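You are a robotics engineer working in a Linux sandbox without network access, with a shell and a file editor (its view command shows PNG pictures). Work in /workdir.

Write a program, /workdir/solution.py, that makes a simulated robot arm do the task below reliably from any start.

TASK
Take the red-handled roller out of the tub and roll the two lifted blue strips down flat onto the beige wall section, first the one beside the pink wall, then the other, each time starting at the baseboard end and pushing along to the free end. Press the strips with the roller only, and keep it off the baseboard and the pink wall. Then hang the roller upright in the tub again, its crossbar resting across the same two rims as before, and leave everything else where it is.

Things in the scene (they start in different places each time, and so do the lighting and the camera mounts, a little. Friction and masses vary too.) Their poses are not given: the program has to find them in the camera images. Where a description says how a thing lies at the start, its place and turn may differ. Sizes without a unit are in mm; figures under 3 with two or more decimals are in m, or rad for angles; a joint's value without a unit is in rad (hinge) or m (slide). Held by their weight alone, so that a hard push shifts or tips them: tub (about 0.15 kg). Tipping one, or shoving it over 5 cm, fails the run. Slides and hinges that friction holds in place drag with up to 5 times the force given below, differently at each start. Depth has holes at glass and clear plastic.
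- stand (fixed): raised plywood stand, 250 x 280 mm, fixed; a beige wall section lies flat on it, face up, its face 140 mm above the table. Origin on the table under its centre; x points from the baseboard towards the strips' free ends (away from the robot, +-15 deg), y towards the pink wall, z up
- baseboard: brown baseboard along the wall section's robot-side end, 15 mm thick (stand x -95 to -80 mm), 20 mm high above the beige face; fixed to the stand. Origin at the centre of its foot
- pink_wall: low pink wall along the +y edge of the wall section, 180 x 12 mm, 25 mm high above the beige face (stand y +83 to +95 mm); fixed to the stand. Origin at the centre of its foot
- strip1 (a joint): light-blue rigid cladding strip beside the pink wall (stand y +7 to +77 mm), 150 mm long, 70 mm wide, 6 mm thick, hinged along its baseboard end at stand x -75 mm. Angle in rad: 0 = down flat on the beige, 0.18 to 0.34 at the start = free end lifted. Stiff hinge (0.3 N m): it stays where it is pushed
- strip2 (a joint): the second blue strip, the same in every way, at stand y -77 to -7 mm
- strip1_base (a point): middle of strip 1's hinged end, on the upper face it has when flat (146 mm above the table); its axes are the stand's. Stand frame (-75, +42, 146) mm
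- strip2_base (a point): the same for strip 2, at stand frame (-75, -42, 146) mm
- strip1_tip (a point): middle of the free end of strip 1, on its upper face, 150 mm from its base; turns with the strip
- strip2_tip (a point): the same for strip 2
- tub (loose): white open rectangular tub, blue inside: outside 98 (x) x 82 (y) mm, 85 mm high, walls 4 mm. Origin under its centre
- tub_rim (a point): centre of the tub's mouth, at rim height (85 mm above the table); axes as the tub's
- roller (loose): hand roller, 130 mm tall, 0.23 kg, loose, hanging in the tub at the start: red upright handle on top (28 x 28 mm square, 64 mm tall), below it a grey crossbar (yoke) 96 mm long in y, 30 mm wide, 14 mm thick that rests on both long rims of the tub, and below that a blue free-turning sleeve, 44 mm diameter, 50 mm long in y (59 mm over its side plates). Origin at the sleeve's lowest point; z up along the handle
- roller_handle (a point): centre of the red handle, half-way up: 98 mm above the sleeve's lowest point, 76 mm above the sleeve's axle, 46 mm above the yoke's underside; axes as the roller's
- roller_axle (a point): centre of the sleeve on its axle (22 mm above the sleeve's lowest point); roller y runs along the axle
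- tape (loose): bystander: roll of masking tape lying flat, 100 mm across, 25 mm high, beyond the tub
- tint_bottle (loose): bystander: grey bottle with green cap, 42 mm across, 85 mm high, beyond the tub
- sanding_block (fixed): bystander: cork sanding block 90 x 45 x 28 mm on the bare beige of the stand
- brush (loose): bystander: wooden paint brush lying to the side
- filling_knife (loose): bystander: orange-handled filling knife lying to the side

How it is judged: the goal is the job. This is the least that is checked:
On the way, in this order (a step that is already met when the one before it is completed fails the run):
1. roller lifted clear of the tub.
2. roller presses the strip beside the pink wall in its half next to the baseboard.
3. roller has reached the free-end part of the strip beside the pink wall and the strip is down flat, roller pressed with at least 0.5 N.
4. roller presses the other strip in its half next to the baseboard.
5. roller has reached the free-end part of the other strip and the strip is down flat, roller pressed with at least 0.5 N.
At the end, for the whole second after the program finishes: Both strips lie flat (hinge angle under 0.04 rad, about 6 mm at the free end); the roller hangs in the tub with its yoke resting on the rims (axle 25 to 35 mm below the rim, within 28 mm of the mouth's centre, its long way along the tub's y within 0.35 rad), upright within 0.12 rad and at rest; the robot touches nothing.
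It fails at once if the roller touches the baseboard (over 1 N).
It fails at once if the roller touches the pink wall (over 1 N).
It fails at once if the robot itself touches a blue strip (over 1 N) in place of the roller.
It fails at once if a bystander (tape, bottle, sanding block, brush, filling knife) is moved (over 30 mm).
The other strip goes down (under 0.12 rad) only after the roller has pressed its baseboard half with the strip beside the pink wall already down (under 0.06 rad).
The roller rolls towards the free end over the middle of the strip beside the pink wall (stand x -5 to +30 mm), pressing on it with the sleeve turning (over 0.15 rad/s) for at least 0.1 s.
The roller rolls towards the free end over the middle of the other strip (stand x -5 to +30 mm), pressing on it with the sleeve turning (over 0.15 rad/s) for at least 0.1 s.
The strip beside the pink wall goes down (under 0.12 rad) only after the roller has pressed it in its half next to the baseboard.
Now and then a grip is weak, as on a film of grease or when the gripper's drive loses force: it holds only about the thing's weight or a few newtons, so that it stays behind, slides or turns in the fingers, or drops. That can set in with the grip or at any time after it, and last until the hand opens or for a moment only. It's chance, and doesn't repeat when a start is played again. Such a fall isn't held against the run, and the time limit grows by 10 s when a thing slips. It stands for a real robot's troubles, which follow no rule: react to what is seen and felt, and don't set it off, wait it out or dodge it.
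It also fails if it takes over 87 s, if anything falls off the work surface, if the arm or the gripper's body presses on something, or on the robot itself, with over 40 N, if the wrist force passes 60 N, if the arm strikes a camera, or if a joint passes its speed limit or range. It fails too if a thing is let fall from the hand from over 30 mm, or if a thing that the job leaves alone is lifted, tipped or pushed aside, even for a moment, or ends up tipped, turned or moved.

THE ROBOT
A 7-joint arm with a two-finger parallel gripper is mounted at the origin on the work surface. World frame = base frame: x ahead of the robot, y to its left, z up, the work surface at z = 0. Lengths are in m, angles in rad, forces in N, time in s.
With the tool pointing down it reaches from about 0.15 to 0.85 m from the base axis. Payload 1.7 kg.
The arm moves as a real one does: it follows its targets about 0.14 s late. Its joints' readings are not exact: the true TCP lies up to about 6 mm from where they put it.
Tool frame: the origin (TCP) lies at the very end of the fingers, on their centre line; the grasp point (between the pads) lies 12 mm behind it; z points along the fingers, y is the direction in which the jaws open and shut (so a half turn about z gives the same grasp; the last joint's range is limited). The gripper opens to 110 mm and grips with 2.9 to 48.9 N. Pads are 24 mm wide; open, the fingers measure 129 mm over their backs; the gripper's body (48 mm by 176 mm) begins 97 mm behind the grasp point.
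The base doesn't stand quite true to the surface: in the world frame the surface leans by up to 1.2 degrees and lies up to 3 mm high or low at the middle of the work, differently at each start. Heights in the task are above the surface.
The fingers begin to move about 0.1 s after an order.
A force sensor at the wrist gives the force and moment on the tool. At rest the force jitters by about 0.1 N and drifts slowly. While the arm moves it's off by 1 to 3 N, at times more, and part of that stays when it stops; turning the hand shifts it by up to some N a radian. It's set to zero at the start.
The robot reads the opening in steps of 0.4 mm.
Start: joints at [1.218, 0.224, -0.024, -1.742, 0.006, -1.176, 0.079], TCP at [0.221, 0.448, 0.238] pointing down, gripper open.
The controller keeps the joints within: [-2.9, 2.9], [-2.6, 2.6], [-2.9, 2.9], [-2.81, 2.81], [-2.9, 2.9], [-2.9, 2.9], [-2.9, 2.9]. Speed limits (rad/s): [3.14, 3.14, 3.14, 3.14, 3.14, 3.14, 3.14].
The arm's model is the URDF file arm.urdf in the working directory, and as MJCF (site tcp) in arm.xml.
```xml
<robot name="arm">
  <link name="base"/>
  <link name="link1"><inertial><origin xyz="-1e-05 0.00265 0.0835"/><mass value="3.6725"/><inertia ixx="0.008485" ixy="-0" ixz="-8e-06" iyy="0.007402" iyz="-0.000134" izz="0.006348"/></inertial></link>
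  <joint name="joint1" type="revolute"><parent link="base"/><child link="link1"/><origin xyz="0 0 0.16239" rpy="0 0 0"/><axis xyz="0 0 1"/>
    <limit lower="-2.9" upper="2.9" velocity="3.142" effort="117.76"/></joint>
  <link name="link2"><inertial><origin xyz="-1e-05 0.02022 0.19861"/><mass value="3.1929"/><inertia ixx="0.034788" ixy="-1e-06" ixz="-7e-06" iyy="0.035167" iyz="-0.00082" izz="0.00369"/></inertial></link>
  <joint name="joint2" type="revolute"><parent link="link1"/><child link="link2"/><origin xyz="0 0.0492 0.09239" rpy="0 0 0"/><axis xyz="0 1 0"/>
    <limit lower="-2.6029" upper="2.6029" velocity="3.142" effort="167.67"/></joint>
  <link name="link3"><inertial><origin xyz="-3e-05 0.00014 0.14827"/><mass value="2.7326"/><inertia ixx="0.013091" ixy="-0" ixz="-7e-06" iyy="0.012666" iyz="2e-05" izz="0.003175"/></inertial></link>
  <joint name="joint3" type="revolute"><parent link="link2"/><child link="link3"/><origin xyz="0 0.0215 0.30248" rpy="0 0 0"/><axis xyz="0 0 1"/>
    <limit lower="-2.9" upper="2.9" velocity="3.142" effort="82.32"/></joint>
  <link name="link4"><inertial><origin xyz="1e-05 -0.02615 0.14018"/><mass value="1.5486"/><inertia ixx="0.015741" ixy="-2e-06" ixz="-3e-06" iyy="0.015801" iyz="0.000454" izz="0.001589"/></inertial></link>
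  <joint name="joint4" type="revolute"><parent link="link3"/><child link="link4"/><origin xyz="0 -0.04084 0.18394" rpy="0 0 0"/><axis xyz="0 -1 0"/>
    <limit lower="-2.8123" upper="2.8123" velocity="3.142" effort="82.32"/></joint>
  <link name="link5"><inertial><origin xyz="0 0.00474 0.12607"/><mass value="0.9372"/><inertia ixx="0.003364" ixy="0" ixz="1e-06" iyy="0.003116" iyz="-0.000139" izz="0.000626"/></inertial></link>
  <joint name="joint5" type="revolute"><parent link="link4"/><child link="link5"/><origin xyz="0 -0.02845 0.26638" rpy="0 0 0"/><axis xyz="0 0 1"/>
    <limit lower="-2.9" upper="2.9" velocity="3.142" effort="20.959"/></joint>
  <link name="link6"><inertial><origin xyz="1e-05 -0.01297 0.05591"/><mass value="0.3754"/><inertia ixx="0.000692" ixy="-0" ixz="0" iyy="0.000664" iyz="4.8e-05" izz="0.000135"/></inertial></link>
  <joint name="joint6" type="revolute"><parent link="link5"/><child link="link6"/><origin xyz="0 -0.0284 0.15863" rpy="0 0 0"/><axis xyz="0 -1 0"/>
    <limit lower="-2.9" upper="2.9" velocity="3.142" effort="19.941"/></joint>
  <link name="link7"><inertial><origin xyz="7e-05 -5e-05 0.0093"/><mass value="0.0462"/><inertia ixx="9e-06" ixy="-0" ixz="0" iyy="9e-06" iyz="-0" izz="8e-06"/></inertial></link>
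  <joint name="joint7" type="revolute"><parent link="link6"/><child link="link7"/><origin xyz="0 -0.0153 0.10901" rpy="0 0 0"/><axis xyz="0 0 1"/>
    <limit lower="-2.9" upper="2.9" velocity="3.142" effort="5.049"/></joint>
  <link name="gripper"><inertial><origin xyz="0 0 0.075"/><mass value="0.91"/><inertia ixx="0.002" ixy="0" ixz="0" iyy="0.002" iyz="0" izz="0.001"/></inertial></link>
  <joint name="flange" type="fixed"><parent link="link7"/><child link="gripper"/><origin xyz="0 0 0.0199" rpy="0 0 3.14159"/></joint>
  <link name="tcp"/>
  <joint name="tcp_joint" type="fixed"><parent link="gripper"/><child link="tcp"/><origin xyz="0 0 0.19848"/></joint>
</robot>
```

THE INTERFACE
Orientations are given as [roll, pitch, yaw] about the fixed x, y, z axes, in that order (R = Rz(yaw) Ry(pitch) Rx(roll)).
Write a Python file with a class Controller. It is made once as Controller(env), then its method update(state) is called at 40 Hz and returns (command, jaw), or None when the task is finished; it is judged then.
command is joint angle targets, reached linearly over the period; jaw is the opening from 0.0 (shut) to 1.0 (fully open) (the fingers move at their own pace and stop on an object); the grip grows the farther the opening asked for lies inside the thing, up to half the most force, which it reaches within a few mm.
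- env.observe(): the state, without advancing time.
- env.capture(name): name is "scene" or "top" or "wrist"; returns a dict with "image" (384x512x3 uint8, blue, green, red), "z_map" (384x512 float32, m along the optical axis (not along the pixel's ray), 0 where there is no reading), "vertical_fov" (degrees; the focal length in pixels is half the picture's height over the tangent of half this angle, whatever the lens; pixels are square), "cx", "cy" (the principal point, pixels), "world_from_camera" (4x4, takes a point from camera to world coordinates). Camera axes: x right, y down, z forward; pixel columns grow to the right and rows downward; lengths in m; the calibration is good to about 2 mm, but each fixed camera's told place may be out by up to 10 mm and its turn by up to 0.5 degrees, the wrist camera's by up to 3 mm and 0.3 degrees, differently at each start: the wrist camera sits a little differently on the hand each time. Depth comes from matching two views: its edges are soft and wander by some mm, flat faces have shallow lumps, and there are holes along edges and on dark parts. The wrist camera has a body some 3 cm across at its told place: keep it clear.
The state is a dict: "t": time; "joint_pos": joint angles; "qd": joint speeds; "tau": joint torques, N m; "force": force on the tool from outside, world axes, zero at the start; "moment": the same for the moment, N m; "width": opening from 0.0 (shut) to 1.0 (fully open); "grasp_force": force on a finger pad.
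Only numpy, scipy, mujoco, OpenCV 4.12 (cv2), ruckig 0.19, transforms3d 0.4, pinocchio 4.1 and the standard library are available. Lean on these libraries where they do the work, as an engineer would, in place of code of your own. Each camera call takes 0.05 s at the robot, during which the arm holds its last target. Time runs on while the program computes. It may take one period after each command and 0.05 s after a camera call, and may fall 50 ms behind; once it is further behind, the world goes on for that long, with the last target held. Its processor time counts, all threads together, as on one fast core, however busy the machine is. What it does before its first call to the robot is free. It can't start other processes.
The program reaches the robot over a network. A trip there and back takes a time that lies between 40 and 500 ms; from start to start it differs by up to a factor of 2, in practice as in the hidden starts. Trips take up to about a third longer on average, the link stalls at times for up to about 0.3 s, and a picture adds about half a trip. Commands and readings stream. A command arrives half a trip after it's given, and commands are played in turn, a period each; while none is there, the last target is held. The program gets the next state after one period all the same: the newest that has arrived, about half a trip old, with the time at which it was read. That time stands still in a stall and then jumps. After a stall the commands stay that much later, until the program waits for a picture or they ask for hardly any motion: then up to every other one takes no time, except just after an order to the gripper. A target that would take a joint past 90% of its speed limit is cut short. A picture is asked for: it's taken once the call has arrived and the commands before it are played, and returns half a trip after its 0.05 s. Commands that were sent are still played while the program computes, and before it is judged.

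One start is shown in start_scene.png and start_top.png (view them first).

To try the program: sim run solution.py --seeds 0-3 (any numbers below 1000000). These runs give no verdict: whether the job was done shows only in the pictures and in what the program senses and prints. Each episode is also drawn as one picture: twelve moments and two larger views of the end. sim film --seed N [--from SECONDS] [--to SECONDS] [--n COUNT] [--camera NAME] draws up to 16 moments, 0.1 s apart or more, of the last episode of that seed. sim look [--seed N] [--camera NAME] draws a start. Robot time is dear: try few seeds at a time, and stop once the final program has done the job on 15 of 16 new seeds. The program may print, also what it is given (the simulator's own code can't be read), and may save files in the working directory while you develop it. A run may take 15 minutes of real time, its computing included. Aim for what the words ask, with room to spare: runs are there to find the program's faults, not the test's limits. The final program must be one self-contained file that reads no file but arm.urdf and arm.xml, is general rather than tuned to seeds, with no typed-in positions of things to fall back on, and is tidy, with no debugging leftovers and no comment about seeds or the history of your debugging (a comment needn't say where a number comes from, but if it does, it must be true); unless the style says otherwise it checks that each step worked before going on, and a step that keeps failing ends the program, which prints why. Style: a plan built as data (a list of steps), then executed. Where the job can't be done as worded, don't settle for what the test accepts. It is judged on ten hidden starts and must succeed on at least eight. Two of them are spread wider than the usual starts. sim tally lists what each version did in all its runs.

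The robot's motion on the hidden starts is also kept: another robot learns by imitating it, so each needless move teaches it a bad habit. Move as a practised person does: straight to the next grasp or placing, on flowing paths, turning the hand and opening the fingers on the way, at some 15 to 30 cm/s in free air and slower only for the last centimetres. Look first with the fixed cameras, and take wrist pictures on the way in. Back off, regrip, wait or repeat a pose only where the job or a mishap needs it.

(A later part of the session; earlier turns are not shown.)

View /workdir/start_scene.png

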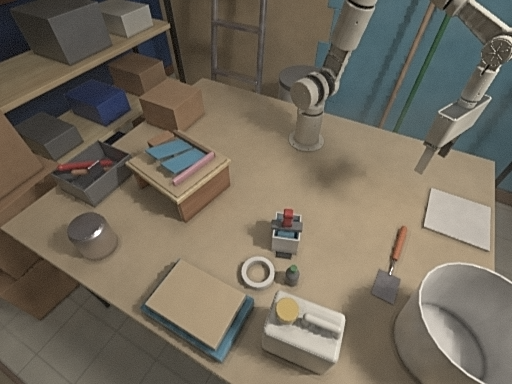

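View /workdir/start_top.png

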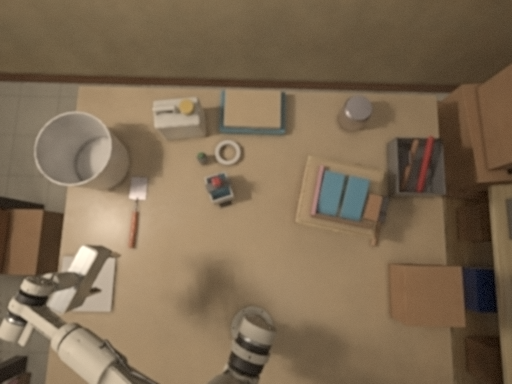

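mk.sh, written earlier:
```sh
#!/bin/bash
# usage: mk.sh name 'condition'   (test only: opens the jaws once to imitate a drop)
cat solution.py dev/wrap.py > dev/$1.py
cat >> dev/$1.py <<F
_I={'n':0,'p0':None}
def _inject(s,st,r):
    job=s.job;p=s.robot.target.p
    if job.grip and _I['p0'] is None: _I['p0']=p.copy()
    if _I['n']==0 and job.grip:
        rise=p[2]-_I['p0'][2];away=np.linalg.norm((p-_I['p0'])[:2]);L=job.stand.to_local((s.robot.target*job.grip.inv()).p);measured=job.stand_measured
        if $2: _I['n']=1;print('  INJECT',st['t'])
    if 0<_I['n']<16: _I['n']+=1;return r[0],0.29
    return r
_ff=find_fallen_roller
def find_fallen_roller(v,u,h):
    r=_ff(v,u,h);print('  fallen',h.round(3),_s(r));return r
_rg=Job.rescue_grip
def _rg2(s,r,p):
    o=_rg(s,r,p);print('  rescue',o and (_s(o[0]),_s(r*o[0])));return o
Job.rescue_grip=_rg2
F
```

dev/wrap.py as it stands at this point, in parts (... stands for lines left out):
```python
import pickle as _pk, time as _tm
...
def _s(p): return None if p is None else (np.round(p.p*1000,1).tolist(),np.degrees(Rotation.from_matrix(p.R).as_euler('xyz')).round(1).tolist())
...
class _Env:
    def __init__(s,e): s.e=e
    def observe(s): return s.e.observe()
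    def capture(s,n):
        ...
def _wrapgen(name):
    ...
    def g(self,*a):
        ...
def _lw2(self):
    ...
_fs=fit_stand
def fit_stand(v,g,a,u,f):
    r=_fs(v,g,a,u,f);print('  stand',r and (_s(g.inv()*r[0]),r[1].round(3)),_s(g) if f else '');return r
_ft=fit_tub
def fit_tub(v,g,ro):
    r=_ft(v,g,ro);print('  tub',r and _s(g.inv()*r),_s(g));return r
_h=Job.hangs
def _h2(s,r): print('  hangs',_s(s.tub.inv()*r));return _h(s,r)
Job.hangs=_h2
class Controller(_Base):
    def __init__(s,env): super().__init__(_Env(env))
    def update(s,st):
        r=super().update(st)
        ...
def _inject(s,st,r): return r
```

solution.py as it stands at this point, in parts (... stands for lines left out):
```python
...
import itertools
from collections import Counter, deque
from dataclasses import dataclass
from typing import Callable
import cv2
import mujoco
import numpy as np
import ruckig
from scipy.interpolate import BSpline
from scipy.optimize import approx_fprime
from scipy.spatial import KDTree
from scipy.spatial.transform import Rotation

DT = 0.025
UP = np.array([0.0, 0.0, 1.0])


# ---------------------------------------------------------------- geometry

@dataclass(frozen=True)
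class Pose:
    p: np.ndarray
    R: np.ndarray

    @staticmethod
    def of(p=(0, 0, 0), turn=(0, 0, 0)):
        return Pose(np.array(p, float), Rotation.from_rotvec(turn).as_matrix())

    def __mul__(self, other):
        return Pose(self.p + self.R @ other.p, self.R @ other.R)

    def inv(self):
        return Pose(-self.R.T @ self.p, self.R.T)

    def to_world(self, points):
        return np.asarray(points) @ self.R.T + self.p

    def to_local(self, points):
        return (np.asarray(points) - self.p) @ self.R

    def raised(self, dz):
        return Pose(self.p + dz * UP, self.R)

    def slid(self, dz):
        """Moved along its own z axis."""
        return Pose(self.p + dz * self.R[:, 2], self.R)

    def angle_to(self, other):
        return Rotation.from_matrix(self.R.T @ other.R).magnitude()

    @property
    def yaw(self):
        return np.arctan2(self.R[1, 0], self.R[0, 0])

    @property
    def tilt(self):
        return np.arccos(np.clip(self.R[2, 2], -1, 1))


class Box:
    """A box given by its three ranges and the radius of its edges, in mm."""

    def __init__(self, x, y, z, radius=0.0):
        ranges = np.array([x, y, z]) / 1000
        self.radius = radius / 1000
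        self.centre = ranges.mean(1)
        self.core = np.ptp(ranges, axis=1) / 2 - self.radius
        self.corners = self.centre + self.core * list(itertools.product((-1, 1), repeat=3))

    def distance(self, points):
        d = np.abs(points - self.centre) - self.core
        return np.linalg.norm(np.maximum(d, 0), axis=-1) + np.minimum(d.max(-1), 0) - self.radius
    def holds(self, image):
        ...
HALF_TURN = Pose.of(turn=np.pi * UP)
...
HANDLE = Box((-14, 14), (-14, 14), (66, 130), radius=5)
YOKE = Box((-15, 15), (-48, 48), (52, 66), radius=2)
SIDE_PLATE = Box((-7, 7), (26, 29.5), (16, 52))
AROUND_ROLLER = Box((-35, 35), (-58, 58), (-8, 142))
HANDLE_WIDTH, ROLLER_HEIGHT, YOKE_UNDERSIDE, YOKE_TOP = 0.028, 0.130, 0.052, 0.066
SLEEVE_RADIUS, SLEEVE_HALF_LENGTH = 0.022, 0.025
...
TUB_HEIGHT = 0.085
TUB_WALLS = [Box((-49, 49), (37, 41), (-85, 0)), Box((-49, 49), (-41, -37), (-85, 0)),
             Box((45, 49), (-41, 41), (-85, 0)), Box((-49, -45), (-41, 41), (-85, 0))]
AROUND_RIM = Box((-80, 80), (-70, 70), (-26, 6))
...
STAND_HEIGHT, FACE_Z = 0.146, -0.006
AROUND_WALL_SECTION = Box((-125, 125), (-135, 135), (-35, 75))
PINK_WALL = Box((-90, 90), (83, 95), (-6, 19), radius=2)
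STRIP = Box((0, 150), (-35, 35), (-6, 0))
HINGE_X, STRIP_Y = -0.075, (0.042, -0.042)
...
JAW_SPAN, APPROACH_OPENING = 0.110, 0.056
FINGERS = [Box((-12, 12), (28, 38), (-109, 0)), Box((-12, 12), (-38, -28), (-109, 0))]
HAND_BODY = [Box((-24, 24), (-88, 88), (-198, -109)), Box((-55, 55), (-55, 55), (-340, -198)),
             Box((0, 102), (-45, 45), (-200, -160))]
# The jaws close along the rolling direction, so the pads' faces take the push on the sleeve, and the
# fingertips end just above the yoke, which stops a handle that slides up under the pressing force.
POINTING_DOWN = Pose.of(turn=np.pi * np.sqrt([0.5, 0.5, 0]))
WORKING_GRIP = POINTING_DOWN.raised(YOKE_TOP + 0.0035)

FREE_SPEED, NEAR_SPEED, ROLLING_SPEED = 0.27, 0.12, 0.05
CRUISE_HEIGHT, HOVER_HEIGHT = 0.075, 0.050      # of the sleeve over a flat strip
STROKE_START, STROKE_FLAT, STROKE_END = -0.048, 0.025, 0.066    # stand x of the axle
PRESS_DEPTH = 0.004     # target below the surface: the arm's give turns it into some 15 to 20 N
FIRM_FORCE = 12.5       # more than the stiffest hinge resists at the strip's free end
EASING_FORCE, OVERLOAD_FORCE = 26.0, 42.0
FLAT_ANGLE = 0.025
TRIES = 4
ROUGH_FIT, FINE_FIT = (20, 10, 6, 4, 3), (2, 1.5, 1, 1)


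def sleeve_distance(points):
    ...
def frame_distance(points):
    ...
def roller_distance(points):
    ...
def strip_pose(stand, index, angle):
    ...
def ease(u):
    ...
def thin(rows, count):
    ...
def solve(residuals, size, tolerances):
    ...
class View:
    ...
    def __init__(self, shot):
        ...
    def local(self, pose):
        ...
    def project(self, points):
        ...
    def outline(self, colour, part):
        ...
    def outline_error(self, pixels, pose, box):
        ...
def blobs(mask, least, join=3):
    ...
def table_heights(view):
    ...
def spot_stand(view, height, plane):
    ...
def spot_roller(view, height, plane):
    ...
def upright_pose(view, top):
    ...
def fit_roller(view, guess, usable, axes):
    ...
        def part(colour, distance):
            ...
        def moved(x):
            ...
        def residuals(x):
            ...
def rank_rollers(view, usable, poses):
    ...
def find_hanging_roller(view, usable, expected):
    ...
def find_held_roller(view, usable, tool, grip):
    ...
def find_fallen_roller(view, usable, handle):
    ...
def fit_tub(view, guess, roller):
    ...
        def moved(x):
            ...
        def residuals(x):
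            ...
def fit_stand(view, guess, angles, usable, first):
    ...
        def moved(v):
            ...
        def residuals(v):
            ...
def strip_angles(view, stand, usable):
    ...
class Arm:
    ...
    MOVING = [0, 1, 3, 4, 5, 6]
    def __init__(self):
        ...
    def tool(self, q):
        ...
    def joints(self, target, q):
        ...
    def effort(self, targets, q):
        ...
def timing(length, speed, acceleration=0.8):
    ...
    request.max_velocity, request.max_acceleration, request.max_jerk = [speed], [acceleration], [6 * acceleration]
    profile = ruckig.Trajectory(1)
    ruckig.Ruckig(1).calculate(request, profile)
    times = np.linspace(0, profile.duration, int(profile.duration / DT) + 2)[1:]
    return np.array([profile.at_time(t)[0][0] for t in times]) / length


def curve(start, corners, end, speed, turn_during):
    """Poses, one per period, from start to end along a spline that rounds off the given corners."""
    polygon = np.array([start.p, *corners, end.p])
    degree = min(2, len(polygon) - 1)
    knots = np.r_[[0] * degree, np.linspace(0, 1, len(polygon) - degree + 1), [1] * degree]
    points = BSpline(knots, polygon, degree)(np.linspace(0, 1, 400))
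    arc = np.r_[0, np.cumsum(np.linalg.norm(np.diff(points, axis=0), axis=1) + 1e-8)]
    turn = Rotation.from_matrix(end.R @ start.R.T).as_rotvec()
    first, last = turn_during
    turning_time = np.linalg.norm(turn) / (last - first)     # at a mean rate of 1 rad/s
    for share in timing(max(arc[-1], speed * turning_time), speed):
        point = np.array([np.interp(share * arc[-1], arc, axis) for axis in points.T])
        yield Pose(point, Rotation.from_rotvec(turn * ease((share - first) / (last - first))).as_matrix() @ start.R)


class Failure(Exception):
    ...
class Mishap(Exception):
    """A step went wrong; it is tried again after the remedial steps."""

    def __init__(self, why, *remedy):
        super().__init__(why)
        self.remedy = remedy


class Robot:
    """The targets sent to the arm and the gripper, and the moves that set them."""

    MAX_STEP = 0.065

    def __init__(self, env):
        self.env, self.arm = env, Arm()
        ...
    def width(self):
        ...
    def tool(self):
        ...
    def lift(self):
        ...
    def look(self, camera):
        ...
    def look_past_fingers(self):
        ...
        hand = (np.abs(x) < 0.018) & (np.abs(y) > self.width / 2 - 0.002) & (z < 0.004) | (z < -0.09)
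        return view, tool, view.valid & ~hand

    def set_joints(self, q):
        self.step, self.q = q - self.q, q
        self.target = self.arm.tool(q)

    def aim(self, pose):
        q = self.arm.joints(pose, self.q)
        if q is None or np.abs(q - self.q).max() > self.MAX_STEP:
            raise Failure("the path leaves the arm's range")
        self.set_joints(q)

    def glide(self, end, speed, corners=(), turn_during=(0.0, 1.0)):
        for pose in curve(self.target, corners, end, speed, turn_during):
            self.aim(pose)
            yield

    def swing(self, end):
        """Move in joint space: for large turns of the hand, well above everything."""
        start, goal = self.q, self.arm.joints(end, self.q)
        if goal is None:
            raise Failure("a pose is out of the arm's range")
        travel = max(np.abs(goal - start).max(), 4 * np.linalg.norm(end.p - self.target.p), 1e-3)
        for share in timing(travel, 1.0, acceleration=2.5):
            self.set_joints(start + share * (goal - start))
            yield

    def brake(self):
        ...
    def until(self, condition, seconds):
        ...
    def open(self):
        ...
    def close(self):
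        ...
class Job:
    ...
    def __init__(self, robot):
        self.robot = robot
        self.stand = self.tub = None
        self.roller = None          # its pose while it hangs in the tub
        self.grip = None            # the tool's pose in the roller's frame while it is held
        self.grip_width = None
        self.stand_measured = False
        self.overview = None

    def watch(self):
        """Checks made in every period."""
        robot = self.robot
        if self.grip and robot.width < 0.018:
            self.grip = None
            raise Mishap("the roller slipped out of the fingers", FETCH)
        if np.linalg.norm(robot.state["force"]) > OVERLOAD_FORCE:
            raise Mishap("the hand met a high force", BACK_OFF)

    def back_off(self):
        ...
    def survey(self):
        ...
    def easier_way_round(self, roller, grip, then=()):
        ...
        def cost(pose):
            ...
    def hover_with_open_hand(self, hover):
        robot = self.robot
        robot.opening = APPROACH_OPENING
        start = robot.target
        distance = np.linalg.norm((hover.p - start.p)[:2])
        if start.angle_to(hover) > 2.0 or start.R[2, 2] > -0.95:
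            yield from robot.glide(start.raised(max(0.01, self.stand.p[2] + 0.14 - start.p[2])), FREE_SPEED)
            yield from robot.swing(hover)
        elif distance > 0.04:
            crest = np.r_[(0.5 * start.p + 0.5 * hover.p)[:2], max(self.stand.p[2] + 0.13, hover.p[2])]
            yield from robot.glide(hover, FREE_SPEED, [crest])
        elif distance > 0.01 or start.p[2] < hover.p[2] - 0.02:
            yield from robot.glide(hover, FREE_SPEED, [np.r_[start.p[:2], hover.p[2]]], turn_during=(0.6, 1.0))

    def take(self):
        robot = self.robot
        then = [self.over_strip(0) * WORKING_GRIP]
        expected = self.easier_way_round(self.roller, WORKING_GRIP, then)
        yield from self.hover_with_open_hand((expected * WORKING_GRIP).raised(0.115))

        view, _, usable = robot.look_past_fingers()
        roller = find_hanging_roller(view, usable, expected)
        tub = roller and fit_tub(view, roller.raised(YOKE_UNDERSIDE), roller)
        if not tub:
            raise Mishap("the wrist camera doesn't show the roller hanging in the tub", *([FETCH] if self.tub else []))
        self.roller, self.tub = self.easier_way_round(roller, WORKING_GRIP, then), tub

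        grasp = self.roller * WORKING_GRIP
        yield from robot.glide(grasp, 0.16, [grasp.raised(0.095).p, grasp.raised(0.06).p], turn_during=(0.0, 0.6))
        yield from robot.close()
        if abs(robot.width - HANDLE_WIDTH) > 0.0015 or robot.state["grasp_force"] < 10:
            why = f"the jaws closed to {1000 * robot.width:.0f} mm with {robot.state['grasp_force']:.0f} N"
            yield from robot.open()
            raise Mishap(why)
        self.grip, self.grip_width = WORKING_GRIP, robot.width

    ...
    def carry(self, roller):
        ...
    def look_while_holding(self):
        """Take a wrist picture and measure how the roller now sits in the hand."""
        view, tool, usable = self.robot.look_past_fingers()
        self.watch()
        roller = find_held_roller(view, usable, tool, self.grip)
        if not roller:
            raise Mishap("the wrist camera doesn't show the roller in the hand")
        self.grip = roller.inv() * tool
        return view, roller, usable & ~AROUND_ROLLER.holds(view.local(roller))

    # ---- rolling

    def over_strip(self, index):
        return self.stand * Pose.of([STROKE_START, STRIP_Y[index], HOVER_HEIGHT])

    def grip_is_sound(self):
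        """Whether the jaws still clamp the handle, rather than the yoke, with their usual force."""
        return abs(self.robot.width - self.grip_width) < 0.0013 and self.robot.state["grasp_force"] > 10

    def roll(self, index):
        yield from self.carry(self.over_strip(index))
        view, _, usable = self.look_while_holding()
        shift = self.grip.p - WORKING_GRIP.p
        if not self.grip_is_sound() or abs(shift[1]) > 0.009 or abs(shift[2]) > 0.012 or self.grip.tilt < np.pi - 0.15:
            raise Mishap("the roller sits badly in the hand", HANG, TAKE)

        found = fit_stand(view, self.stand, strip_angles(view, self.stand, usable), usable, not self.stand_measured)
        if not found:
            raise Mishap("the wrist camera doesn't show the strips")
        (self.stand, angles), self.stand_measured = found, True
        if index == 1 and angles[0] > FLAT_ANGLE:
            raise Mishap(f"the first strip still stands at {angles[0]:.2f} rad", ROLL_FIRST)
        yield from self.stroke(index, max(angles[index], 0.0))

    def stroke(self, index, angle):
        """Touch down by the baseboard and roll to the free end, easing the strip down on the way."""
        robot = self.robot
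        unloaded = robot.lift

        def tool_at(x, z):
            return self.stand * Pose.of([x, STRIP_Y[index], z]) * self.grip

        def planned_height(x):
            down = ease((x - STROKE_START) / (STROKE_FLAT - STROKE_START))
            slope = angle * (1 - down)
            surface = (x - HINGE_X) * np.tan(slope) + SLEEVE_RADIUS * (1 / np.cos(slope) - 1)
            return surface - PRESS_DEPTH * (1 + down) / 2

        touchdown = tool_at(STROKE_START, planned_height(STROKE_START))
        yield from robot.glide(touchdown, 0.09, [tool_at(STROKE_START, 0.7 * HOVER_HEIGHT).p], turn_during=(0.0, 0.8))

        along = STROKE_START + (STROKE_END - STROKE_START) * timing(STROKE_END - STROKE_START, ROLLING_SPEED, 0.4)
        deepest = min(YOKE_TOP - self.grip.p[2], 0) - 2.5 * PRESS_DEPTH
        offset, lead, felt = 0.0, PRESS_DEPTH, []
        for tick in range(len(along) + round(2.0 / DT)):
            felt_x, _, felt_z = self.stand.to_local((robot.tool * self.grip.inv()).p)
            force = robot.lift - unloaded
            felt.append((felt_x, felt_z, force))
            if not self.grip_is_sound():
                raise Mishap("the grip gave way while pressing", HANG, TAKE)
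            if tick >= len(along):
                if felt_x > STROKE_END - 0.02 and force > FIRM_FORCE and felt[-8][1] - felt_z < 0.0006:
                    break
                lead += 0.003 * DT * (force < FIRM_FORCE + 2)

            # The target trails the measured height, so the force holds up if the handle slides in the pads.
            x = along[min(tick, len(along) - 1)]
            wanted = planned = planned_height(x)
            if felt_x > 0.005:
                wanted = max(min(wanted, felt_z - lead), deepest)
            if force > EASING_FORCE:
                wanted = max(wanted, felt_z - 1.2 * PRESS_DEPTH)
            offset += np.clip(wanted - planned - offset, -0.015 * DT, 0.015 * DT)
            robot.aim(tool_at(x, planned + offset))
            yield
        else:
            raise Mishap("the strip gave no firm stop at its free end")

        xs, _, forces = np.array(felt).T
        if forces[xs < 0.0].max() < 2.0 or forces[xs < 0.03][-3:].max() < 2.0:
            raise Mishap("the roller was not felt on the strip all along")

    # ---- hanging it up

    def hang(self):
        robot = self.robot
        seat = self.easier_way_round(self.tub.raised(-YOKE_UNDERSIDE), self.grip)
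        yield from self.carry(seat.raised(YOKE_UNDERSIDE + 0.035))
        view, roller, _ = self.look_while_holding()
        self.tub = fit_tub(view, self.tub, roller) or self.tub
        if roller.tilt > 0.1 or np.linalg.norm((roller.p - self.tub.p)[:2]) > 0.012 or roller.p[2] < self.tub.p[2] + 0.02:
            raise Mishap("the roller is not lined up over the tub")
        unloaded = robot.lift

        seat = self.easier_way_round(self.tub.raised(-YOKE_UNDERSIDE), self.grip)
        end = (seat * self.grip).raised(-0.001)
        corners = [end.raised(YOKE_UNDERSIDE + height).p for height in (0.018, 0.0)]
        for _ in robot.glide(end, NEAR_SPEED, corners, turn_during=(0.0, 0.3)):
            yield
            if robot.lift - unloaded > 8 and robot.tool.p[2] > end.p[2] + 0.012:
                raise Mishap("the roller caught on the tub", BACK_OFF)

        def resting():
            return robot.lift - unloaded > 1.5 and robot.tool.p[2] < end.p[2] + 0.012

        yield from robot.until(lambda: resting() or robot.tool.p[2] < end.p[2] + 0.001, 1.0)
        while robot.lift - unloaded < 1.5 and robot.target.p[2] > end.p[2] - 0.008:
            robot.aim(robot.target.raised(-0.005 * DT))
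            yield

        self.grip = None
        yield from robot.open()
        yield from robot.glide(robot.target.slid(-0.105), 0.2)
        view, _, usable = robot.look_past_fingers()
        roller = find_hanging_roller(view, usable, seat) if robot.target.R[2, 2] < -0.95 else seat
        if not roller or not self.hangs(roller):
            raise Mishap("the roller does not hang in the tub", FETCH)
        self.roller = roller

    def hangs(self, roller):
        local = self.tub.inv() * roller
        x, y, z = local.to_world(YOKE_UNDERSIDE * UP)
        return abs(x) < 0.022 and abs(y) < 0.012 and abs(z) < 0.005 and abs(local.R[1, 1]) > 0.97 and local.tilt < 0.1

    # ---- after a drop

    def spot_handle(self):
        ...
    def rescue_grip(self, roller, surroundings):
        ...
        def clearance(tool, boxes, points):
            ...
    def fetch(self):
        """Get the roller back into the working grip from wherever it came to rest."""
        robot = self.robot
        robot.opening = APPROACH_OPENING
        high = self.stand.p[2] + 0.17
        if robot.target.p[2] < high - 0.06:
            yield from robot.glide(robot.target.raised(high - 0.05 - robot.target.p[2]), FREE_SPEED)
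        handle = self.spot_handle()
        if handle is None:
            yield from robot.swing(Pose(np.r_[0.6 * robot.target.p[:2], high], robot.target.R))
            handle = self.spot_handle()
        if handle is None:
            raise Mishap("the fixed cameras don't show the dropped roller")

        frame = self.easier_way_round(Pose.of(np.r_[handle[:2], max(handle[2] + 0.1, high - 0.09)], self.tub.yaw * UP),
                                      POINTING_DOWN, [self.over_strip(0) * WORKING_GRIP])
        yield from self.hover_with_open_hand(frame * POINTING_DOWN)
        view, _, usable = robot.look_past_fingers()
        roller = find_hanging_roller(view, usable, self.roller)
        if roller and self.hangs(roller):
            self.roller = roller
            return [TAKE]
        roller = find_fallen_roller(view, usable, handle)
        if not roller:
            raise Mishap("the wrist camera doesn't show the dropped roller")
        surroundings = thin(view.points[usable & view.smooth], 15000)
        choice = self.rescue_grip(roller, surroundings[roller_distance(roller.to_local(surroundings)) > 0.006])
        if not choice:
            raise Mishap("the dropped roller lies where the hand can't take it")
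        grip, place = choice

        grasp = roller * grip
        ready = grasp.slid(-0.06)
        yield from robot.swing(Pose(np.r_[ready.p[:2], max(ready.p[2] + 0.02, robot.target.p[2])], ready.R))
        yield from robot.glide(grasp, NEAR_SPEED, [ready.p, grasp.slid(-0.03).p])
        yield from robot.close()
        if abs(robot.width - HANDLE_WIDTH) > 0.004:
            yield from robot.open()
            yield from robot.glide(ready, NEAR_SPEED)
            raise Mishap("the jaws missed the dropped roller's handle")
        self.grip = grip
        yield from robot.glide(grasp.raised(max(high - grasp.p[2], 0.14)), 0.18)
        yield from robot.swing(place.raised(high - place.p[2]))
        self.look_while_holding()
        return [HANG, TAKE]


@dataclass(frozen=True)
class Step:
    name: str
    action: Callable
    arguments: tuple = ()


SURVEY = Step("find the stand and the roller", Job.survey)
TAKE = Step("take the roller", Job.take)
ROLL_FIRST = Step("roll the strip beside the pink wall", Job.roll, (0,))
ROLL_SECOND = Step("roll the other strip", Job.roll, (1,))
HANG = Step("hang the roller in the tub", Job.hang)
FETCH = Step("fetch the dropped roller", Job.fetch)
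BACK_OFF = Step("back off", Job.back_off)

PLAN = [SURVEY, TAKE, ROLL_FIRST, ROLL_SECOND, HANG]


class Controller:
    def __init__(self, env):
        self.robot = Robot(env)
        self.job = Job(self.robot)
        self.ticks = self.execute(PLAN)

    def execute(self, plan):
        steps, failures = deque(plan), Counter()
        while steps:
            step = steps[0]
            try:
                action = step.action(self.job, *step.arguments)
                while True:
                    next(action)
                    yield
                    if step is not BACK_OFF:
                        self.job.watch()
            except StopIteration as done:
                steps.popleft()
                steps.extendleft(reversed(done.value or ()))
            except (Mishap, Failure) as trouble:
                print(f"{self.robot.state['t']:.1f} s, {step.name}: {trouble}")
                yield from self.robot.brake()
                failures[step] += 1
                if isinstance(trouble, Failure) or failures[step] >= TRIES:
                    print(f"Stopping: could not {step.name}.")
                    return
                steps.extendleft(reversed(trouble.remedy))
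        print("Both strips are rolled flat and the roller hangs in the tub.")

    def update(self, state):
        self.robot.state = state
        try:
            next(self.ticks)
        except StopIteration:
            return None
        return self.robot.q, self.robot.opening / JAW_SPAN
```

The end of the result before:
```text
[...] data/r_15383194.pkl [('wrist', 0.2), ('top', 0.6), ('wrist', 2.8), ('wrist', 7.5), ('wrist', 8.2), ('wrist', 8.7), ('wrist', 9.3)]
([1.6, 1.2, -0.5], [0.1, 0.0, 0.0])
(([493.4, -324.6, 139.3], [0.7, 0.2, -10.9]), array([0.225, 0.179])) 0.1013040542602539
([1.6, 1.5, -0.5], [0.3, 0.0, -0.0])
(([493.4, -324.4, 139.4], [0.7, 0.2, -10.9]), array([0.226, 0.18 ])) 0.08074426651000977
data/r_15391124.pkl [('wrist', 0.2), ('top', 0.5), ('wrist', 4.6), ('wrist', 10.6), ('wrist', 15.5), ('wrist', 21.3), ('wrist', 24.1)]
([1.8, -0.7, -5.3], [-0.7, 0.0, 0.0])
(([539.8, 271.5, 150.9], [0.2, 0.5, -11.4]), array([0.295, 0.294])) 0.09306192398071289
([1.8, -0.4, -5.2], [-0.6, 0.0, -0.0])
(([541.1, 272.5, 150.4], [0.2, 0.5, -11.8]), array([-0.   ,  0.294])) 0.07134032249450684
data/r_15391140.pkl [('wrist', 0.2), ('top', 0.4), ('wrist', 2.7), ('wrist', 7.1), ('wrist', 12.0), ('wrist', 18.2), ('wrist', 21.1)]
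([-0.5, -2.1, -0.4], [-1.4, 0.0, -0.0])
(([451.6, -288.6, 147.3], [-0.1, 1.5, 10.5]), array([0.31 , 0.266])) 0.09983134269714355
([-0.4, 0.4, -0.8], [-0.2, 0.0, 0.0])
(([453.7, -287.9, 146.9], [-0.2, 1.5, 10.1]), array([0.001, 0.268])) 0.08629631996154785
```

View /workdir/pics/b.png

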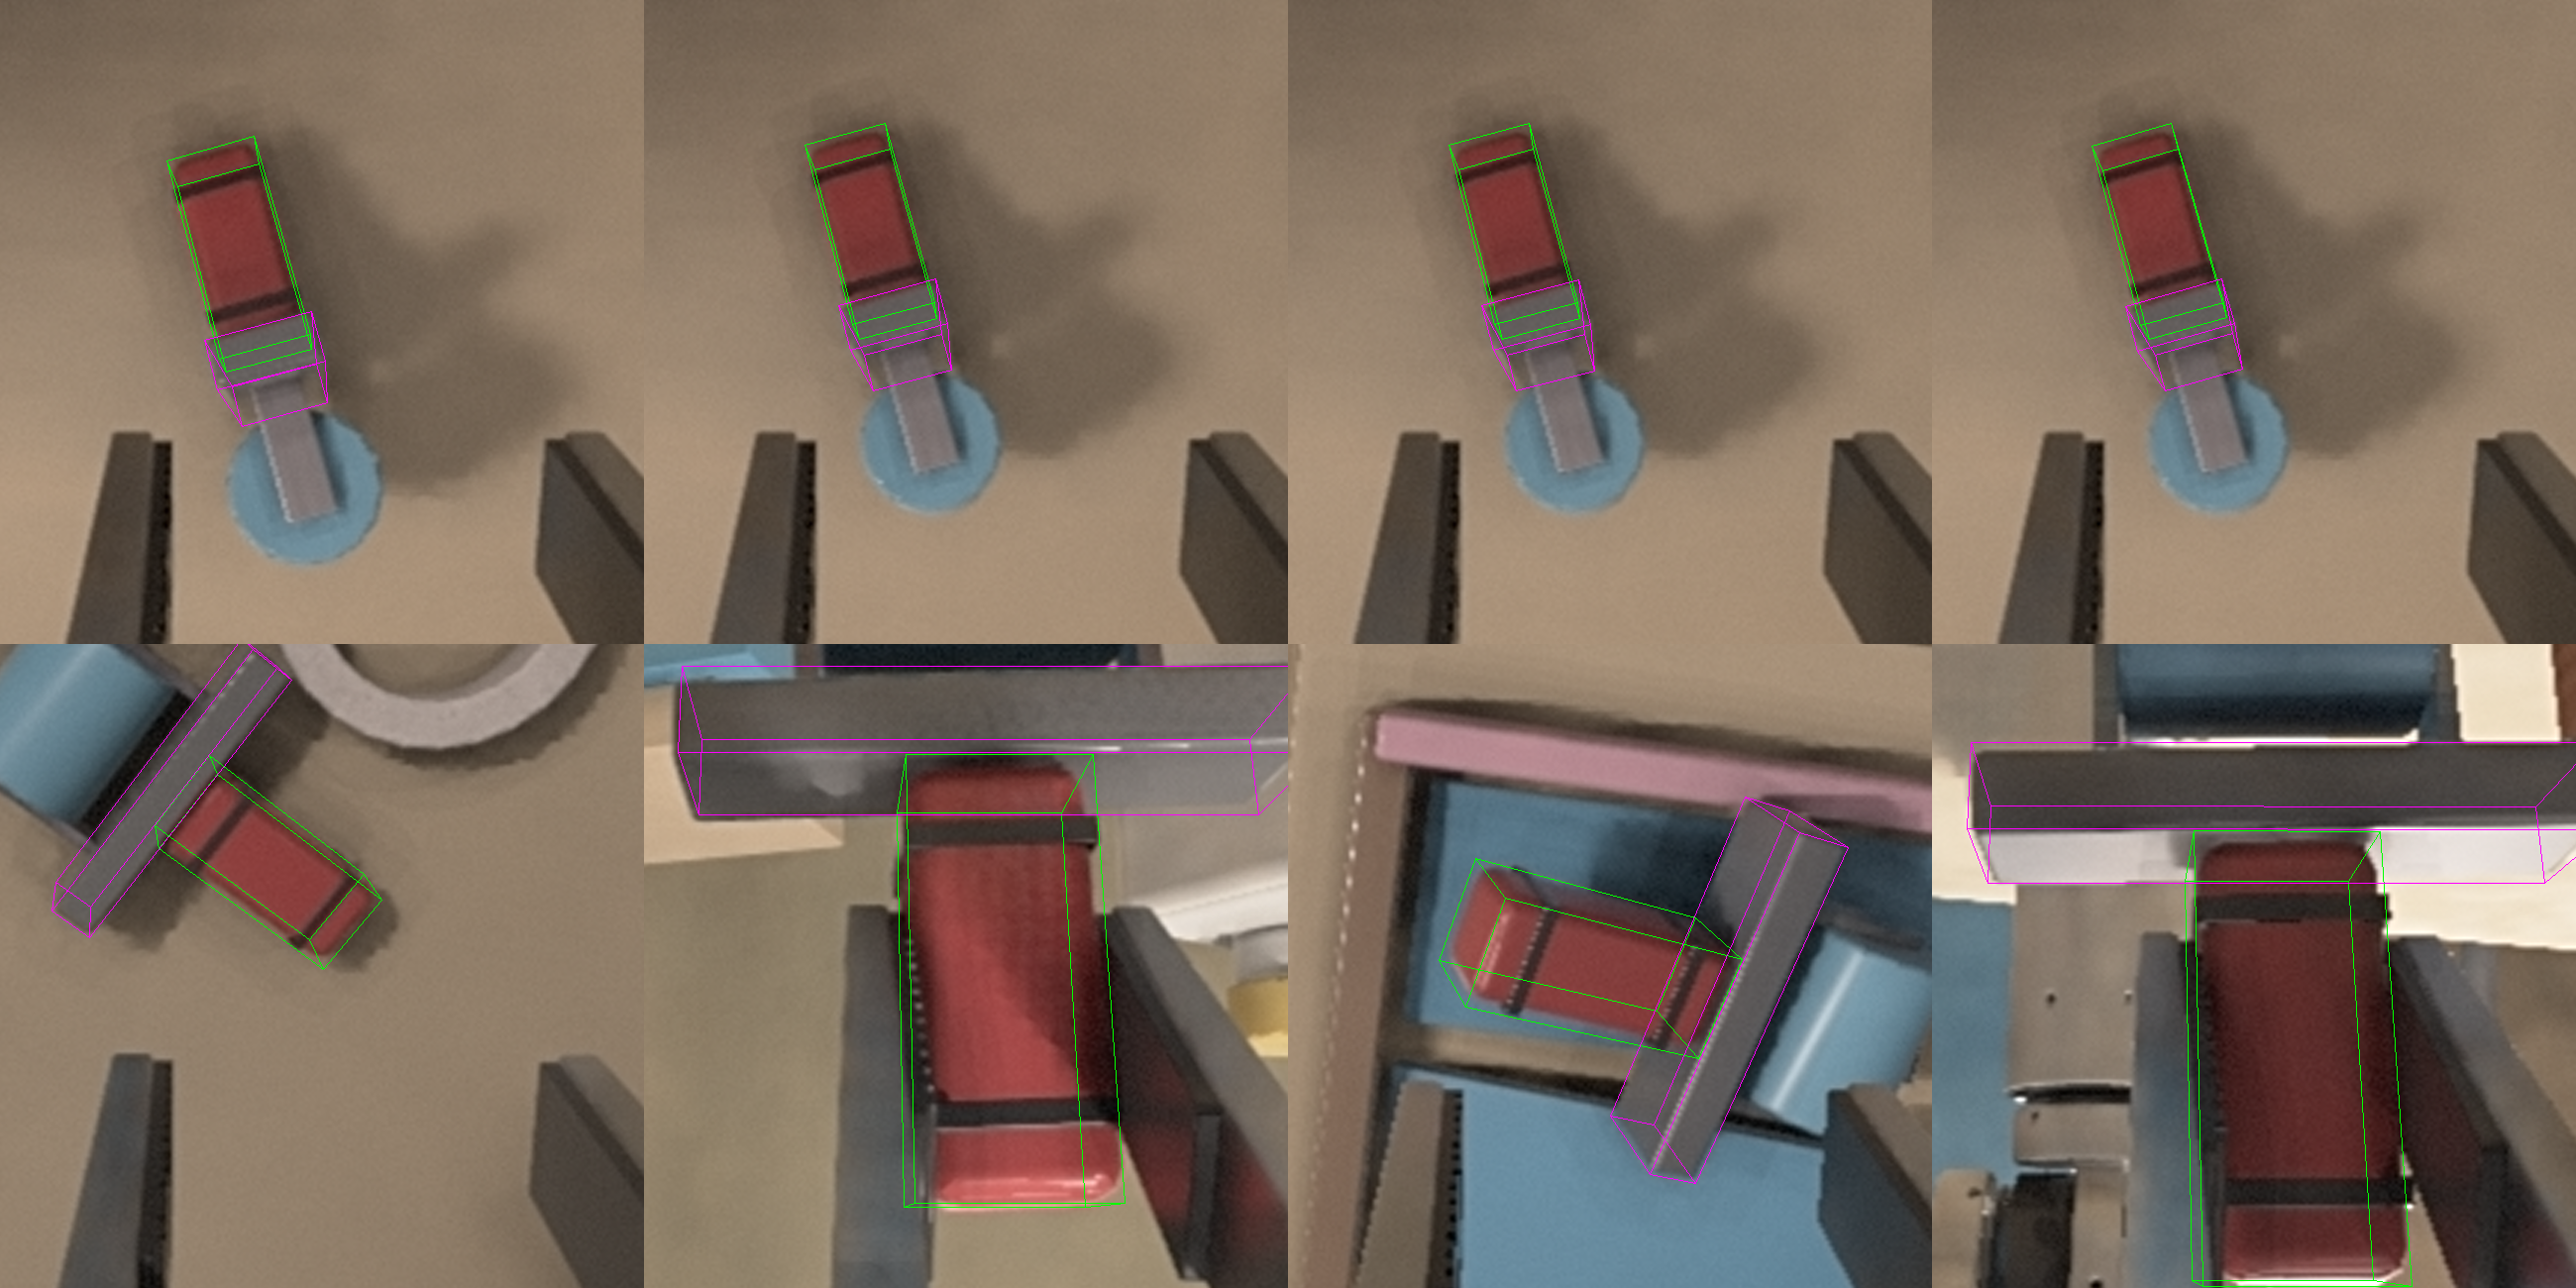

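```bash
cd /workdir; python - <<'E'
s=open('solution.py').read()
def rep(a,b):
    global s
    assert s.count(a)==1,(s.count(a),a)
    s=s.replace(a,b)
rep('''def curve(start, corners, end, speed, turn_during):
    """Poses, one per period, from start to end along a spline that rounds off the given corners."""
    polygon = np.array([start.p, *corners, end.p])''','''def curve(start, corners, end, speed, turn, turn_during):
    """Poses, one per period, from start to the point end along a spline that rounds off the given corners."""
    polygon = np.array([start.p, *corners, end])''')
rep('''    turn = Rotation.from_matrix(end.R @ start.R.T).as_rotvec()
    first''','''    first''')
rep('''        for pose in curve(self.target, corners, end, speed, turn_during):
''','''        """Move the tool along a curve, turning it the way round that keeps the last joint in its range."""
        turn = Rotation.from_matrix(end.R @ self.target.R.T).as_rotvec()
        travel = self.reach(end) - self.q
        if abs(turn[2]) > 1.0 and abs(turn[2] - (travel[0] - travel[6])) > np.pi:
            turn *= 1 - 2 * np.pi / np.linalg.norm(turn)
        for pose in curve(self.target, corners, end.p, speed, turn, turn_during):
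''')
rep('''    def aim(self, pose):
        q = self.arm.joints(pose, self.q)
        if q is None or np.abs(q - self.q).max() > self.MAX_STEP:
            raise Failure("the path leaves the arm's range")
''','''    def reach(self, pose):
        q = self.arm.joints(pose, self.q)
        if q is None:
            raise Failure("a pose is out of the arm's range")
        return q

    def aim(self, pose):
        q = self.reach(pose)
        if np.abs(q - self.q).max() > self.MAX_STEP:
            raise Failure("the path is too fast for the arm's joints")
''')
rep('''        start, goal = self.q, self.arm.joints(end, self.q)
        if goal is None:
            raise Failure("a pose is out of the arm's range")
''','''        start, goal = self.q, self.reach(end)
''')
rep('if start.angle_to(hover) > 2.0 or start.R[2, 2] > -0.95:','if start.R[2, 2] > -0.95:')
rep('''class Robot:''','''class RollerLost(Mishap):
    """The roller is neither in the hand nor known to hang in the tub."""


class Robot:''')
rep('raise Mishap("the roller slipped out of the fingers", FETCH)','raise RollerLost("the roller slipped out of the fingers")')
rep('''        self.stand_measured = False
        self.overview = None
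''','''        self.angles = None          # of both strips, once the wrist camera has measured the stand
        self.overview = None        # the first picture of a fixed camera
        self.poor_views = 0         # wrist pictures in a row that could not be read
''')
rep('''    def take(self):
        robot = self.robot
        then = [self.over_strip(0) * WORKING_GRIP]
        expected = self.easier_way_round(self.roller, WORKING_GRIP, then)
        yield from self.hover_with_open_hand((expected * WORKING_GRIP).raised(0.115))

        view, _, usable = robot.look_past_fingers()
        roller = find_hanging_roller(view, usable, expected)
        tub = roller and fit_tub(view, roller.raised(YOKE_UNDERSIDE), roller)
        if not tub:
            raise Mishap("the wrist camera doesn't show the roller hanging in the tub", *([FETCH] if self.tub else []))
        self.roller, self.tub = self.easier_way_round(roller, WORKING_GRIP, then), tub

        grasp = self.roller * WORKING_GRIP
''','''    def viewpoint(self, pose):
        """The pose itself, or one a little higher and aside after pictures that could not be read."""
        return Pose(pose.p + self.poor_views * np.array([0.02, 0.0, 0.015]), pose.R)

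    def working_grasp(self, roller):
        return self.easier_way_round(roller, WORKING_GRIP, [self.over_strip(0) * WORKING_GRIP]) * WORKING_GRIP

    def take(self):
        if self.grip:
            return
        robot = self.robot
        yield from self.hover_with_open_hand(self.viewpoint(self.working_grasp(self.roller).raised(LOOK_HEIGHT)))

        view, _, usable = robot.look_past_fingers()
        roller = find_hanging_roller(view, usable, self.roller)
        tub = roller and fit_tub(view, roller.raised(YOKE_UNDERSIDE), roller)
        if not tub:
            self.poor_views += 1
            raise (RollerLost if self.tub else Mishap)("the wrist camera doesn't show the roller hanging in the tub")
        self.roller, self.tub, self.poor_views = roller, tub, 0

        grasp = self.working_grasp(roller)
''')
rep('STROKE_START, STROKE_FLAT,','LOOK_HEIGHT = 0.115                             # of the open hand over its grasp\nSTROKE_START, STROKE_FLAT,')
a=s.index('    def grip_is_sound');b=s.index('    def stroke(')
s=s[:a]+'''    def jaws_on_handle(self):
        """Whether the jaws still lie on the handle, neither prised open nor slid on to the wider yoke."""
        return abs(self.robot.width - self.grip_width) < 0.0013

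    def roll(self, index):
        yield from self.carry(self.viewpoint(self.over_strip(index)))
        view, _, usable = self.look_while_holding()
        _, aside, along = self.grip.p - WORKING_GRIP.p
        if not self.jaws_on_handle() or self.robot.state["grasp_force"] < WEAK_GRASP:
            raise Mishap("the grip has gone slack", HANG, TAKE)
        if abs(aside) > 0.009 or abs(along) > 0.012 or self.grip.angle_to(WORKING_GRIP) > 0.15:
            raise Mishap("the roller has shifted in the hand", HANG, TAKE)

        first = self.angles is None
        found = fit_stand(view, self.stand, strip_angles(view, self.stand, usable), usable, first)
        if found:
            self.stand, self.angles = found
        elif first:
            self.poor_views += 1
            raise Mishap("the wrist camera doesn't show the strips")
        self.poor_views = 0
        if index == 1 and self.angles[0] > FLAT_ANGLE:
            raise Mishap(f"the first strip still stands at {self.angles[0]:.2f} rad", ROLL_FIRST)
        yield from self.stroke(index, max(self.angles[index], 0.0))
        self.angles[index] = 0.0

'''+s[b:]
rep('if not self.grip_is_sound():','if not self.jaws_on_handle():')
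rep('robot.state["grasp_force"] < 10:','robot.state["grasp_force"] < WEAK_GRASP:')
rep('EASING_FORCE, OVERLOAD_FORCE = 26.0, 42.0','EASING_FORCE, OVERLOAD_FORCE, WEAK_GRASP = 26.0, 42.0, 10.0')
rep('''    def hang(self):
        robot = self.robot
''','''    def hang(self):
        if not self.grip:
            return
        robot = self.robot
''')
rep('''        view, _, usable = robot.look_past_fingers()
        roller = find_hanging_roller(view, usable, seat) if robot.target.R[2, 2] < -0.95 else seat
        if not roller or not self.hangs(roller):
            raise Mishap("the roller does not hang in the tub", FETCH)
''','''        if robot.target.R[2, 2] > -0.95:
            yield from self.hover_with_open_hand(self.working_grasp(seat).raised(LOOK_HEIGHT))
        view, _, usable = robot.look_past_fingers()
        roller = find_hanging_roller(view, usable, seat)
        if not roller or not self.hangs(view, roller):
            raise RollerLost("the roller does not hang in the tub")
''')
rep('''    def hangs(self, roller):
        local =''','''    def hangs(self, view, roller):
        """Whether the roller's yoke lies across the tub's long rims."""
        self.tub = fit_tub(view, self.tub, roller) or self.tub
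        local =''')
rep('self.hangs(roller):\n            self.roller = roller\n            return [TAKE]','self.hangs(view, roller):\n            self.roller = roller\n            return')
rep('''        self.look_while_holding()
        return [HANG, TAKE]
''','''        self.look_while_holding()
''')
rep('''        """Get the roller back into the working grip from wherever it came to rest."""
''','''        """Find the lost roller and, unless it hangs in the tub, pick it up and turn it upright over the tub."""
        if self.grip:
            return
''')
rep('''        frame = self.easier_way_round(Pose.of(np.r_[handle[:2], max(handle[2] + 0.1, high - 0.09)], self.tub.yaw * UP),
                                      POINTING_DOWN, [self.over_strip(0) * WORKING_GRIP])
        yield from self.hover_with_open_hand(frame * POINTING_DOWN)
''','''        over_handle = np.r_[handle[:2], max(handle[2] + 0.09, high - 0.09)]
        yield from self.hover_with_open_hand(self.viewpoint(Pose(over_handle, self.working_grasp(self.roller).R)))
''')
rep('''        if not roller:
            raise Mishap("the wrist camera doesn't show the dropped roller")
''','''        self.poor_views = 0 if roller else self.poor_views + 1
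        if not roller:
            raise Mishap("the wrist camera doesn't show the dropped roller")
''')
a=s.index('@dataclass(frozen=True)\nclass Step');b=s.index('    def update(')
s=s[:a]+'''@dataclass(frozen=True)
class Step:
    name: str
    action: Callable
    arguments: tuple = ()
    if_roller_lost: tuple = ()      # the steps to do before this one is tried again


BACK_OFF = Step("back off", Job.back_off)
FETCH = Step("fetch the dropped roller", Job.fetch)
SURVEY = Step("find the stand and the roller", Job.survey)
HANG = Step("hang the roller in the tub", Job.hang, if_roller_lost=(FETCH,))
TAKE = Step("take the roller", Job.take, if_roller_lost=(FETCH, HANG))
ROLL_FIRST = Step("roll the strip beside the pink wall", Job.roll, (0,), if_roller_lost=(FETCH, HANG, TAKE))
ROLL_SECOND = Step("roll the other strip", Job.roll, (1,), if_roller_lost=(FETCH, HANG, TAKE))

PLAN = [SURVEY, TAKE, ROLL_FIRST, ROLL_SECOND, HANG]


class Controller:
    def __init__(self, env):
        self.robot = Robot(env)
        self.job = Job(self.robot)
        self.ticks = self.execute(PLAN)

    def execute(self, plan):
        steps, failures = deque(plan), Counter()
        while steps:
            step = steps[0]
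            try:
                for _ in step.action(self.job, *step.arguments):
                    yield
                    if step is not BACK_OFF:
                        self.job.watch()
                steps.popleft()
            except (Mishap, Failure) as trouble:
                print(f"{self.robot.state['t']:.1f} s, {step.name}: {trouble}")
                yield from self.robot.brake()
                failures[step] += 1
                if isinstance(trouble, Failure) or failures[step] >= TRIES:
                    print(f"Stopping: could not {step.name}.")
                    return
                remedy = step.if_roller_lost if isinstance(trouble, RollerLost) else trouble.remedy
                steps.extendleft(reversed(remedy))
        print("Both strips are rolled flat and the roller hangs in the tub.")

'''+s[b:]
open('solution.py','w').write(s)
s=open('dev/wrap.py').read()
s=s.replace("def _h2(s,r): print('  hangs',_s(s.tub.inv()*r));return _h(s,r)","def _h2(s,v,r): o=_h(s,v,r);print('  hangs',o,_s(s.tub.inv()*r));return o")
open('dev/wrap.py','w').write(s)
E
sed -i 's/measured=job.stand_measured/measured=job.angles is not None/' dev/mk.sh
dev/mk.sh ib 'away>0.06'; dev/mk.sh id 'rise>0.05'; dev/mk.sh ie 'measured and job.angles[1]==0 and L[2]>0.001'
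sim run dev/ib.py --seeds 6; sim run dev/id.py --seeds 12;  sim run dev/ie.py --seeds 13
```

```text
seed 6: ran (15.63 s, 1.82 s of it while the program computed)
  peaks (forces smoothed over 0.04 s; joint_speed as a share of its limit): {'wrist_N': 3.72, 'joint_speed': 0.27}
  printed:
      tub ([3.3, 2.9, 0.0], [0.0, 0.0, 0.0]) ([507.9, -307.8, 86.7], [0.0, 0.0, -9.3])
      INJECT 6.8417
    7.6 s, roll the strip beside the pink wall: the roller slipped out of the fingers
      fallen [0.522 0.004 0.037] ([524.3, -94.2, 77.1], [118.0, -1.8, -171.0])
      rescue None
    9.5 s, fetch the dropped roller: the dropped roller lies where the hand can't take it
      fallen [0.522 0.003 0.037] ([523.5, -96.2, 78.1], [118.0, -1.0, -171.2])
      rescue None
    11.2 s, fetch the dropped roller: the dropped roller lies where the hand can't take it
      fallen [0.522 0.003 0.037] ([524.4, -93.6, 76.4], [117.9, -1.8, -170.8])
      rescue None
    12.4 s, fetch the dropped roller: the dropped roller lies where the hand can't take it
      fallen [0.521 0.003 0.036] ([525.6, -95.9, 78.0], [118.1, -2.2, -170.5])
      rescue None
    13.8 s, fetch the dropped roller: the dropped roller lies where the hand can't take it
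    Stopping: could not fetch the dropped roller.
    data/r_15951177.pkl
seed 6 drawn, picture: /workdir/pics/film_28_6.png
1 run
seed 12: ran (29.3 s, 0.22 s of it while the program computed)
  peaks (forces smoothed over 0.04 s; joint_speed as a share of its limit): {'wrist_N': 18.06, 'joint_speed': 0.25}
  printed:
      tub ([-3.6, 3.3, 0.0], [0.0, 0.0, 3.6]) ([514.7, 208.9, 85.4], [0.0, 0.0, -22.3])
      INJECT 4.7667
    5.6 s, roll the strip beside the pink wall: the roller slipped out of the fingers
      tub ([0.0, 0.3, 0.0], [0.0, 0.0, 0.5]) ([512.6, 213.3, 85.4], [0.0, 0.0, -18.8])
      hangs True ([3.7, -5.6, -51.8], [0.0, 0.0, -3.9])
      tub ([-4.3, 4.8, 0.0], [0.0, 0.0, 3.6]) ([514.4, 206.9, 85.5], [0.0, 0.0, -22.3])
      13.3 held ([0.6, -0.9, -0.6], [-1.2, 0.0, -0.0]) 27.9 24.2
      stand (([-1.3, -6.8, 9.2], [-0.7, -0.4, -0.6]), array([0.228, 0.201])) ([453.2, -287.6, 141.7], [0.0, 0.0, -8.7])
      stroke0 ang 0.228 t 13.3-16.7 -46:6.7/13N -35:8.8/17N -19:7.6/13N 1:2.5/10N 16:-0.4/15N 31:-0.5/19N 46:-0.5/19N 59:-0.5/19N gf 24.3
      18.3 held ([0.2, -1.3, -0.5], [-1.4, 0.0, -0.0]) 27.9 24.3
      stand (([2.1, 1.0, -0.5], [0.0, 0.0, -0.2]), array([0.001, 0.203])) 
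      stroke1 ang 0.203 t 18.3-21.7 -45:6.3/14N -35:8.4/20N -19:7.7/16N 0:3.2/13N 16:-0.2/15N 31:-0.2/18N 46:-0.2/18N 59:-0.2/18N gf 24.3
      24.9 held ([0.8, 0.9, -1.0], [-0.4, 0.0, -0.0]) 27.9 24.3
      tub ([0.4, 0.1, 0.0], [0.0, 0.0, -0.7]) ([512.3, 213.0, 85.5], [0.0, 0.0, -18.7])
      tub ([-0.2, 0.3, 0.0], [0.0, 0.0, 0.4]) ([512.7, 213.0, 85.5], [0.0, 0.0, -19.4])
      hangs True ([-0.6, -1.8, -52.2], [0.0, 0.0, -1.8])
    Both strips are rolled flat and the roller hangs in the tub.
    data/r_15980379.pkl
seed 12 drawn, picture: /workdir/pics/film_29_12.png
1 run
seed 13: ran (34.88 s, 0.85 s of it while the program computed)
  peaks (forces smoothed over 0.04 s; joint_speed as a share of its limit): {'wrist_N': 18.39, 'joint_speed': 0.32}
  printed:
      tub ([-7.0, 1.0, 0.0], [0.0, 0.0, 2.5]) ([540.7, 140.9, 85.4], [0.0, 0.0, -25.9])
      7.0 held ([2.7, -0.8, -0.1], [-0.7, 0.0, 0.0]) 27.9 24.4
      stand (([-3.6, -9.9, -13.7], [0.2, 0.9, 0.3]), array([0.25 , 0.293])) ([500.6, -177.4, 159.1], [0.0, 0.0, -7.2])
      stroke0 ang 0.250 t 7.0-10.6 -46:7.7/14N -34:9.7/15N -20:8.6/12N 1:2.8/9N 16:-0.2/14N 30:-0.4/18N 45:-0.4/17N 61:-0.5/18N gf 24.4
      12.1 held ([2.6, 0.0, -0.3], [-0.3, 0.0, 0.0]) 27.9 24.4
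      stand (([1.5, 0.8, -0.3], [0.0, 0.0, -0.5]), array([0.001, 0.294])) 
      stroke1 ang 0.294 t 12.1-15.6 -45:9.6/13N -34:12.4/19N -19:11.0/16N 0:5.0/13N 16:-0.3/16N 31:-0.4/18N 46:-0.4/18N 61:-0.5/17N gf 24.4
      INJECT 15.7333
    16.5 s, hang the roller in the tub: the roller slipped out of the fingers
      fallen [ 0.455 -0.207  0.186] ([543.9, -193.2, 168.0], [-169.7, 86.4, 23.7])
      rescue (([2.5, -0.0, 92.3], [-180.0, 55.0, -180.0]), ([454.4, -214.4, 159.9], [-179.2, -38.5, 12.9]))
      26.4 held ([2.0, 76.0, 19.0], [-0.0, 55.4, -90.0]) 28.3 23.9
      28.0 held ([2.0, 76.1, 19.0], [-0.0, 55.4, -90.0]) 28.3 23.9
      tub ([-2.8, 5.8, 0.0], [0.0, 0.0, -0.0]) ([534.8, 144.8, 85.4], [0.0, 0.0, -23.4])
      tub ([3.7, -5.1, 0.0], [0.0, 0.0, 0.3]) ([534.5, 151.2, 85.4], [0.0, 0.0, -23.4])
      hangs True ([1.9, 1.9, -51.9], [0.0, 0.0, -0.2])
    Both strips are rolled flat and the roller hangs in the tub.
    data/r_16013801.pkl
seed 13 drawn, picture: /workdir/pics/film_30_13.png
1 run
```

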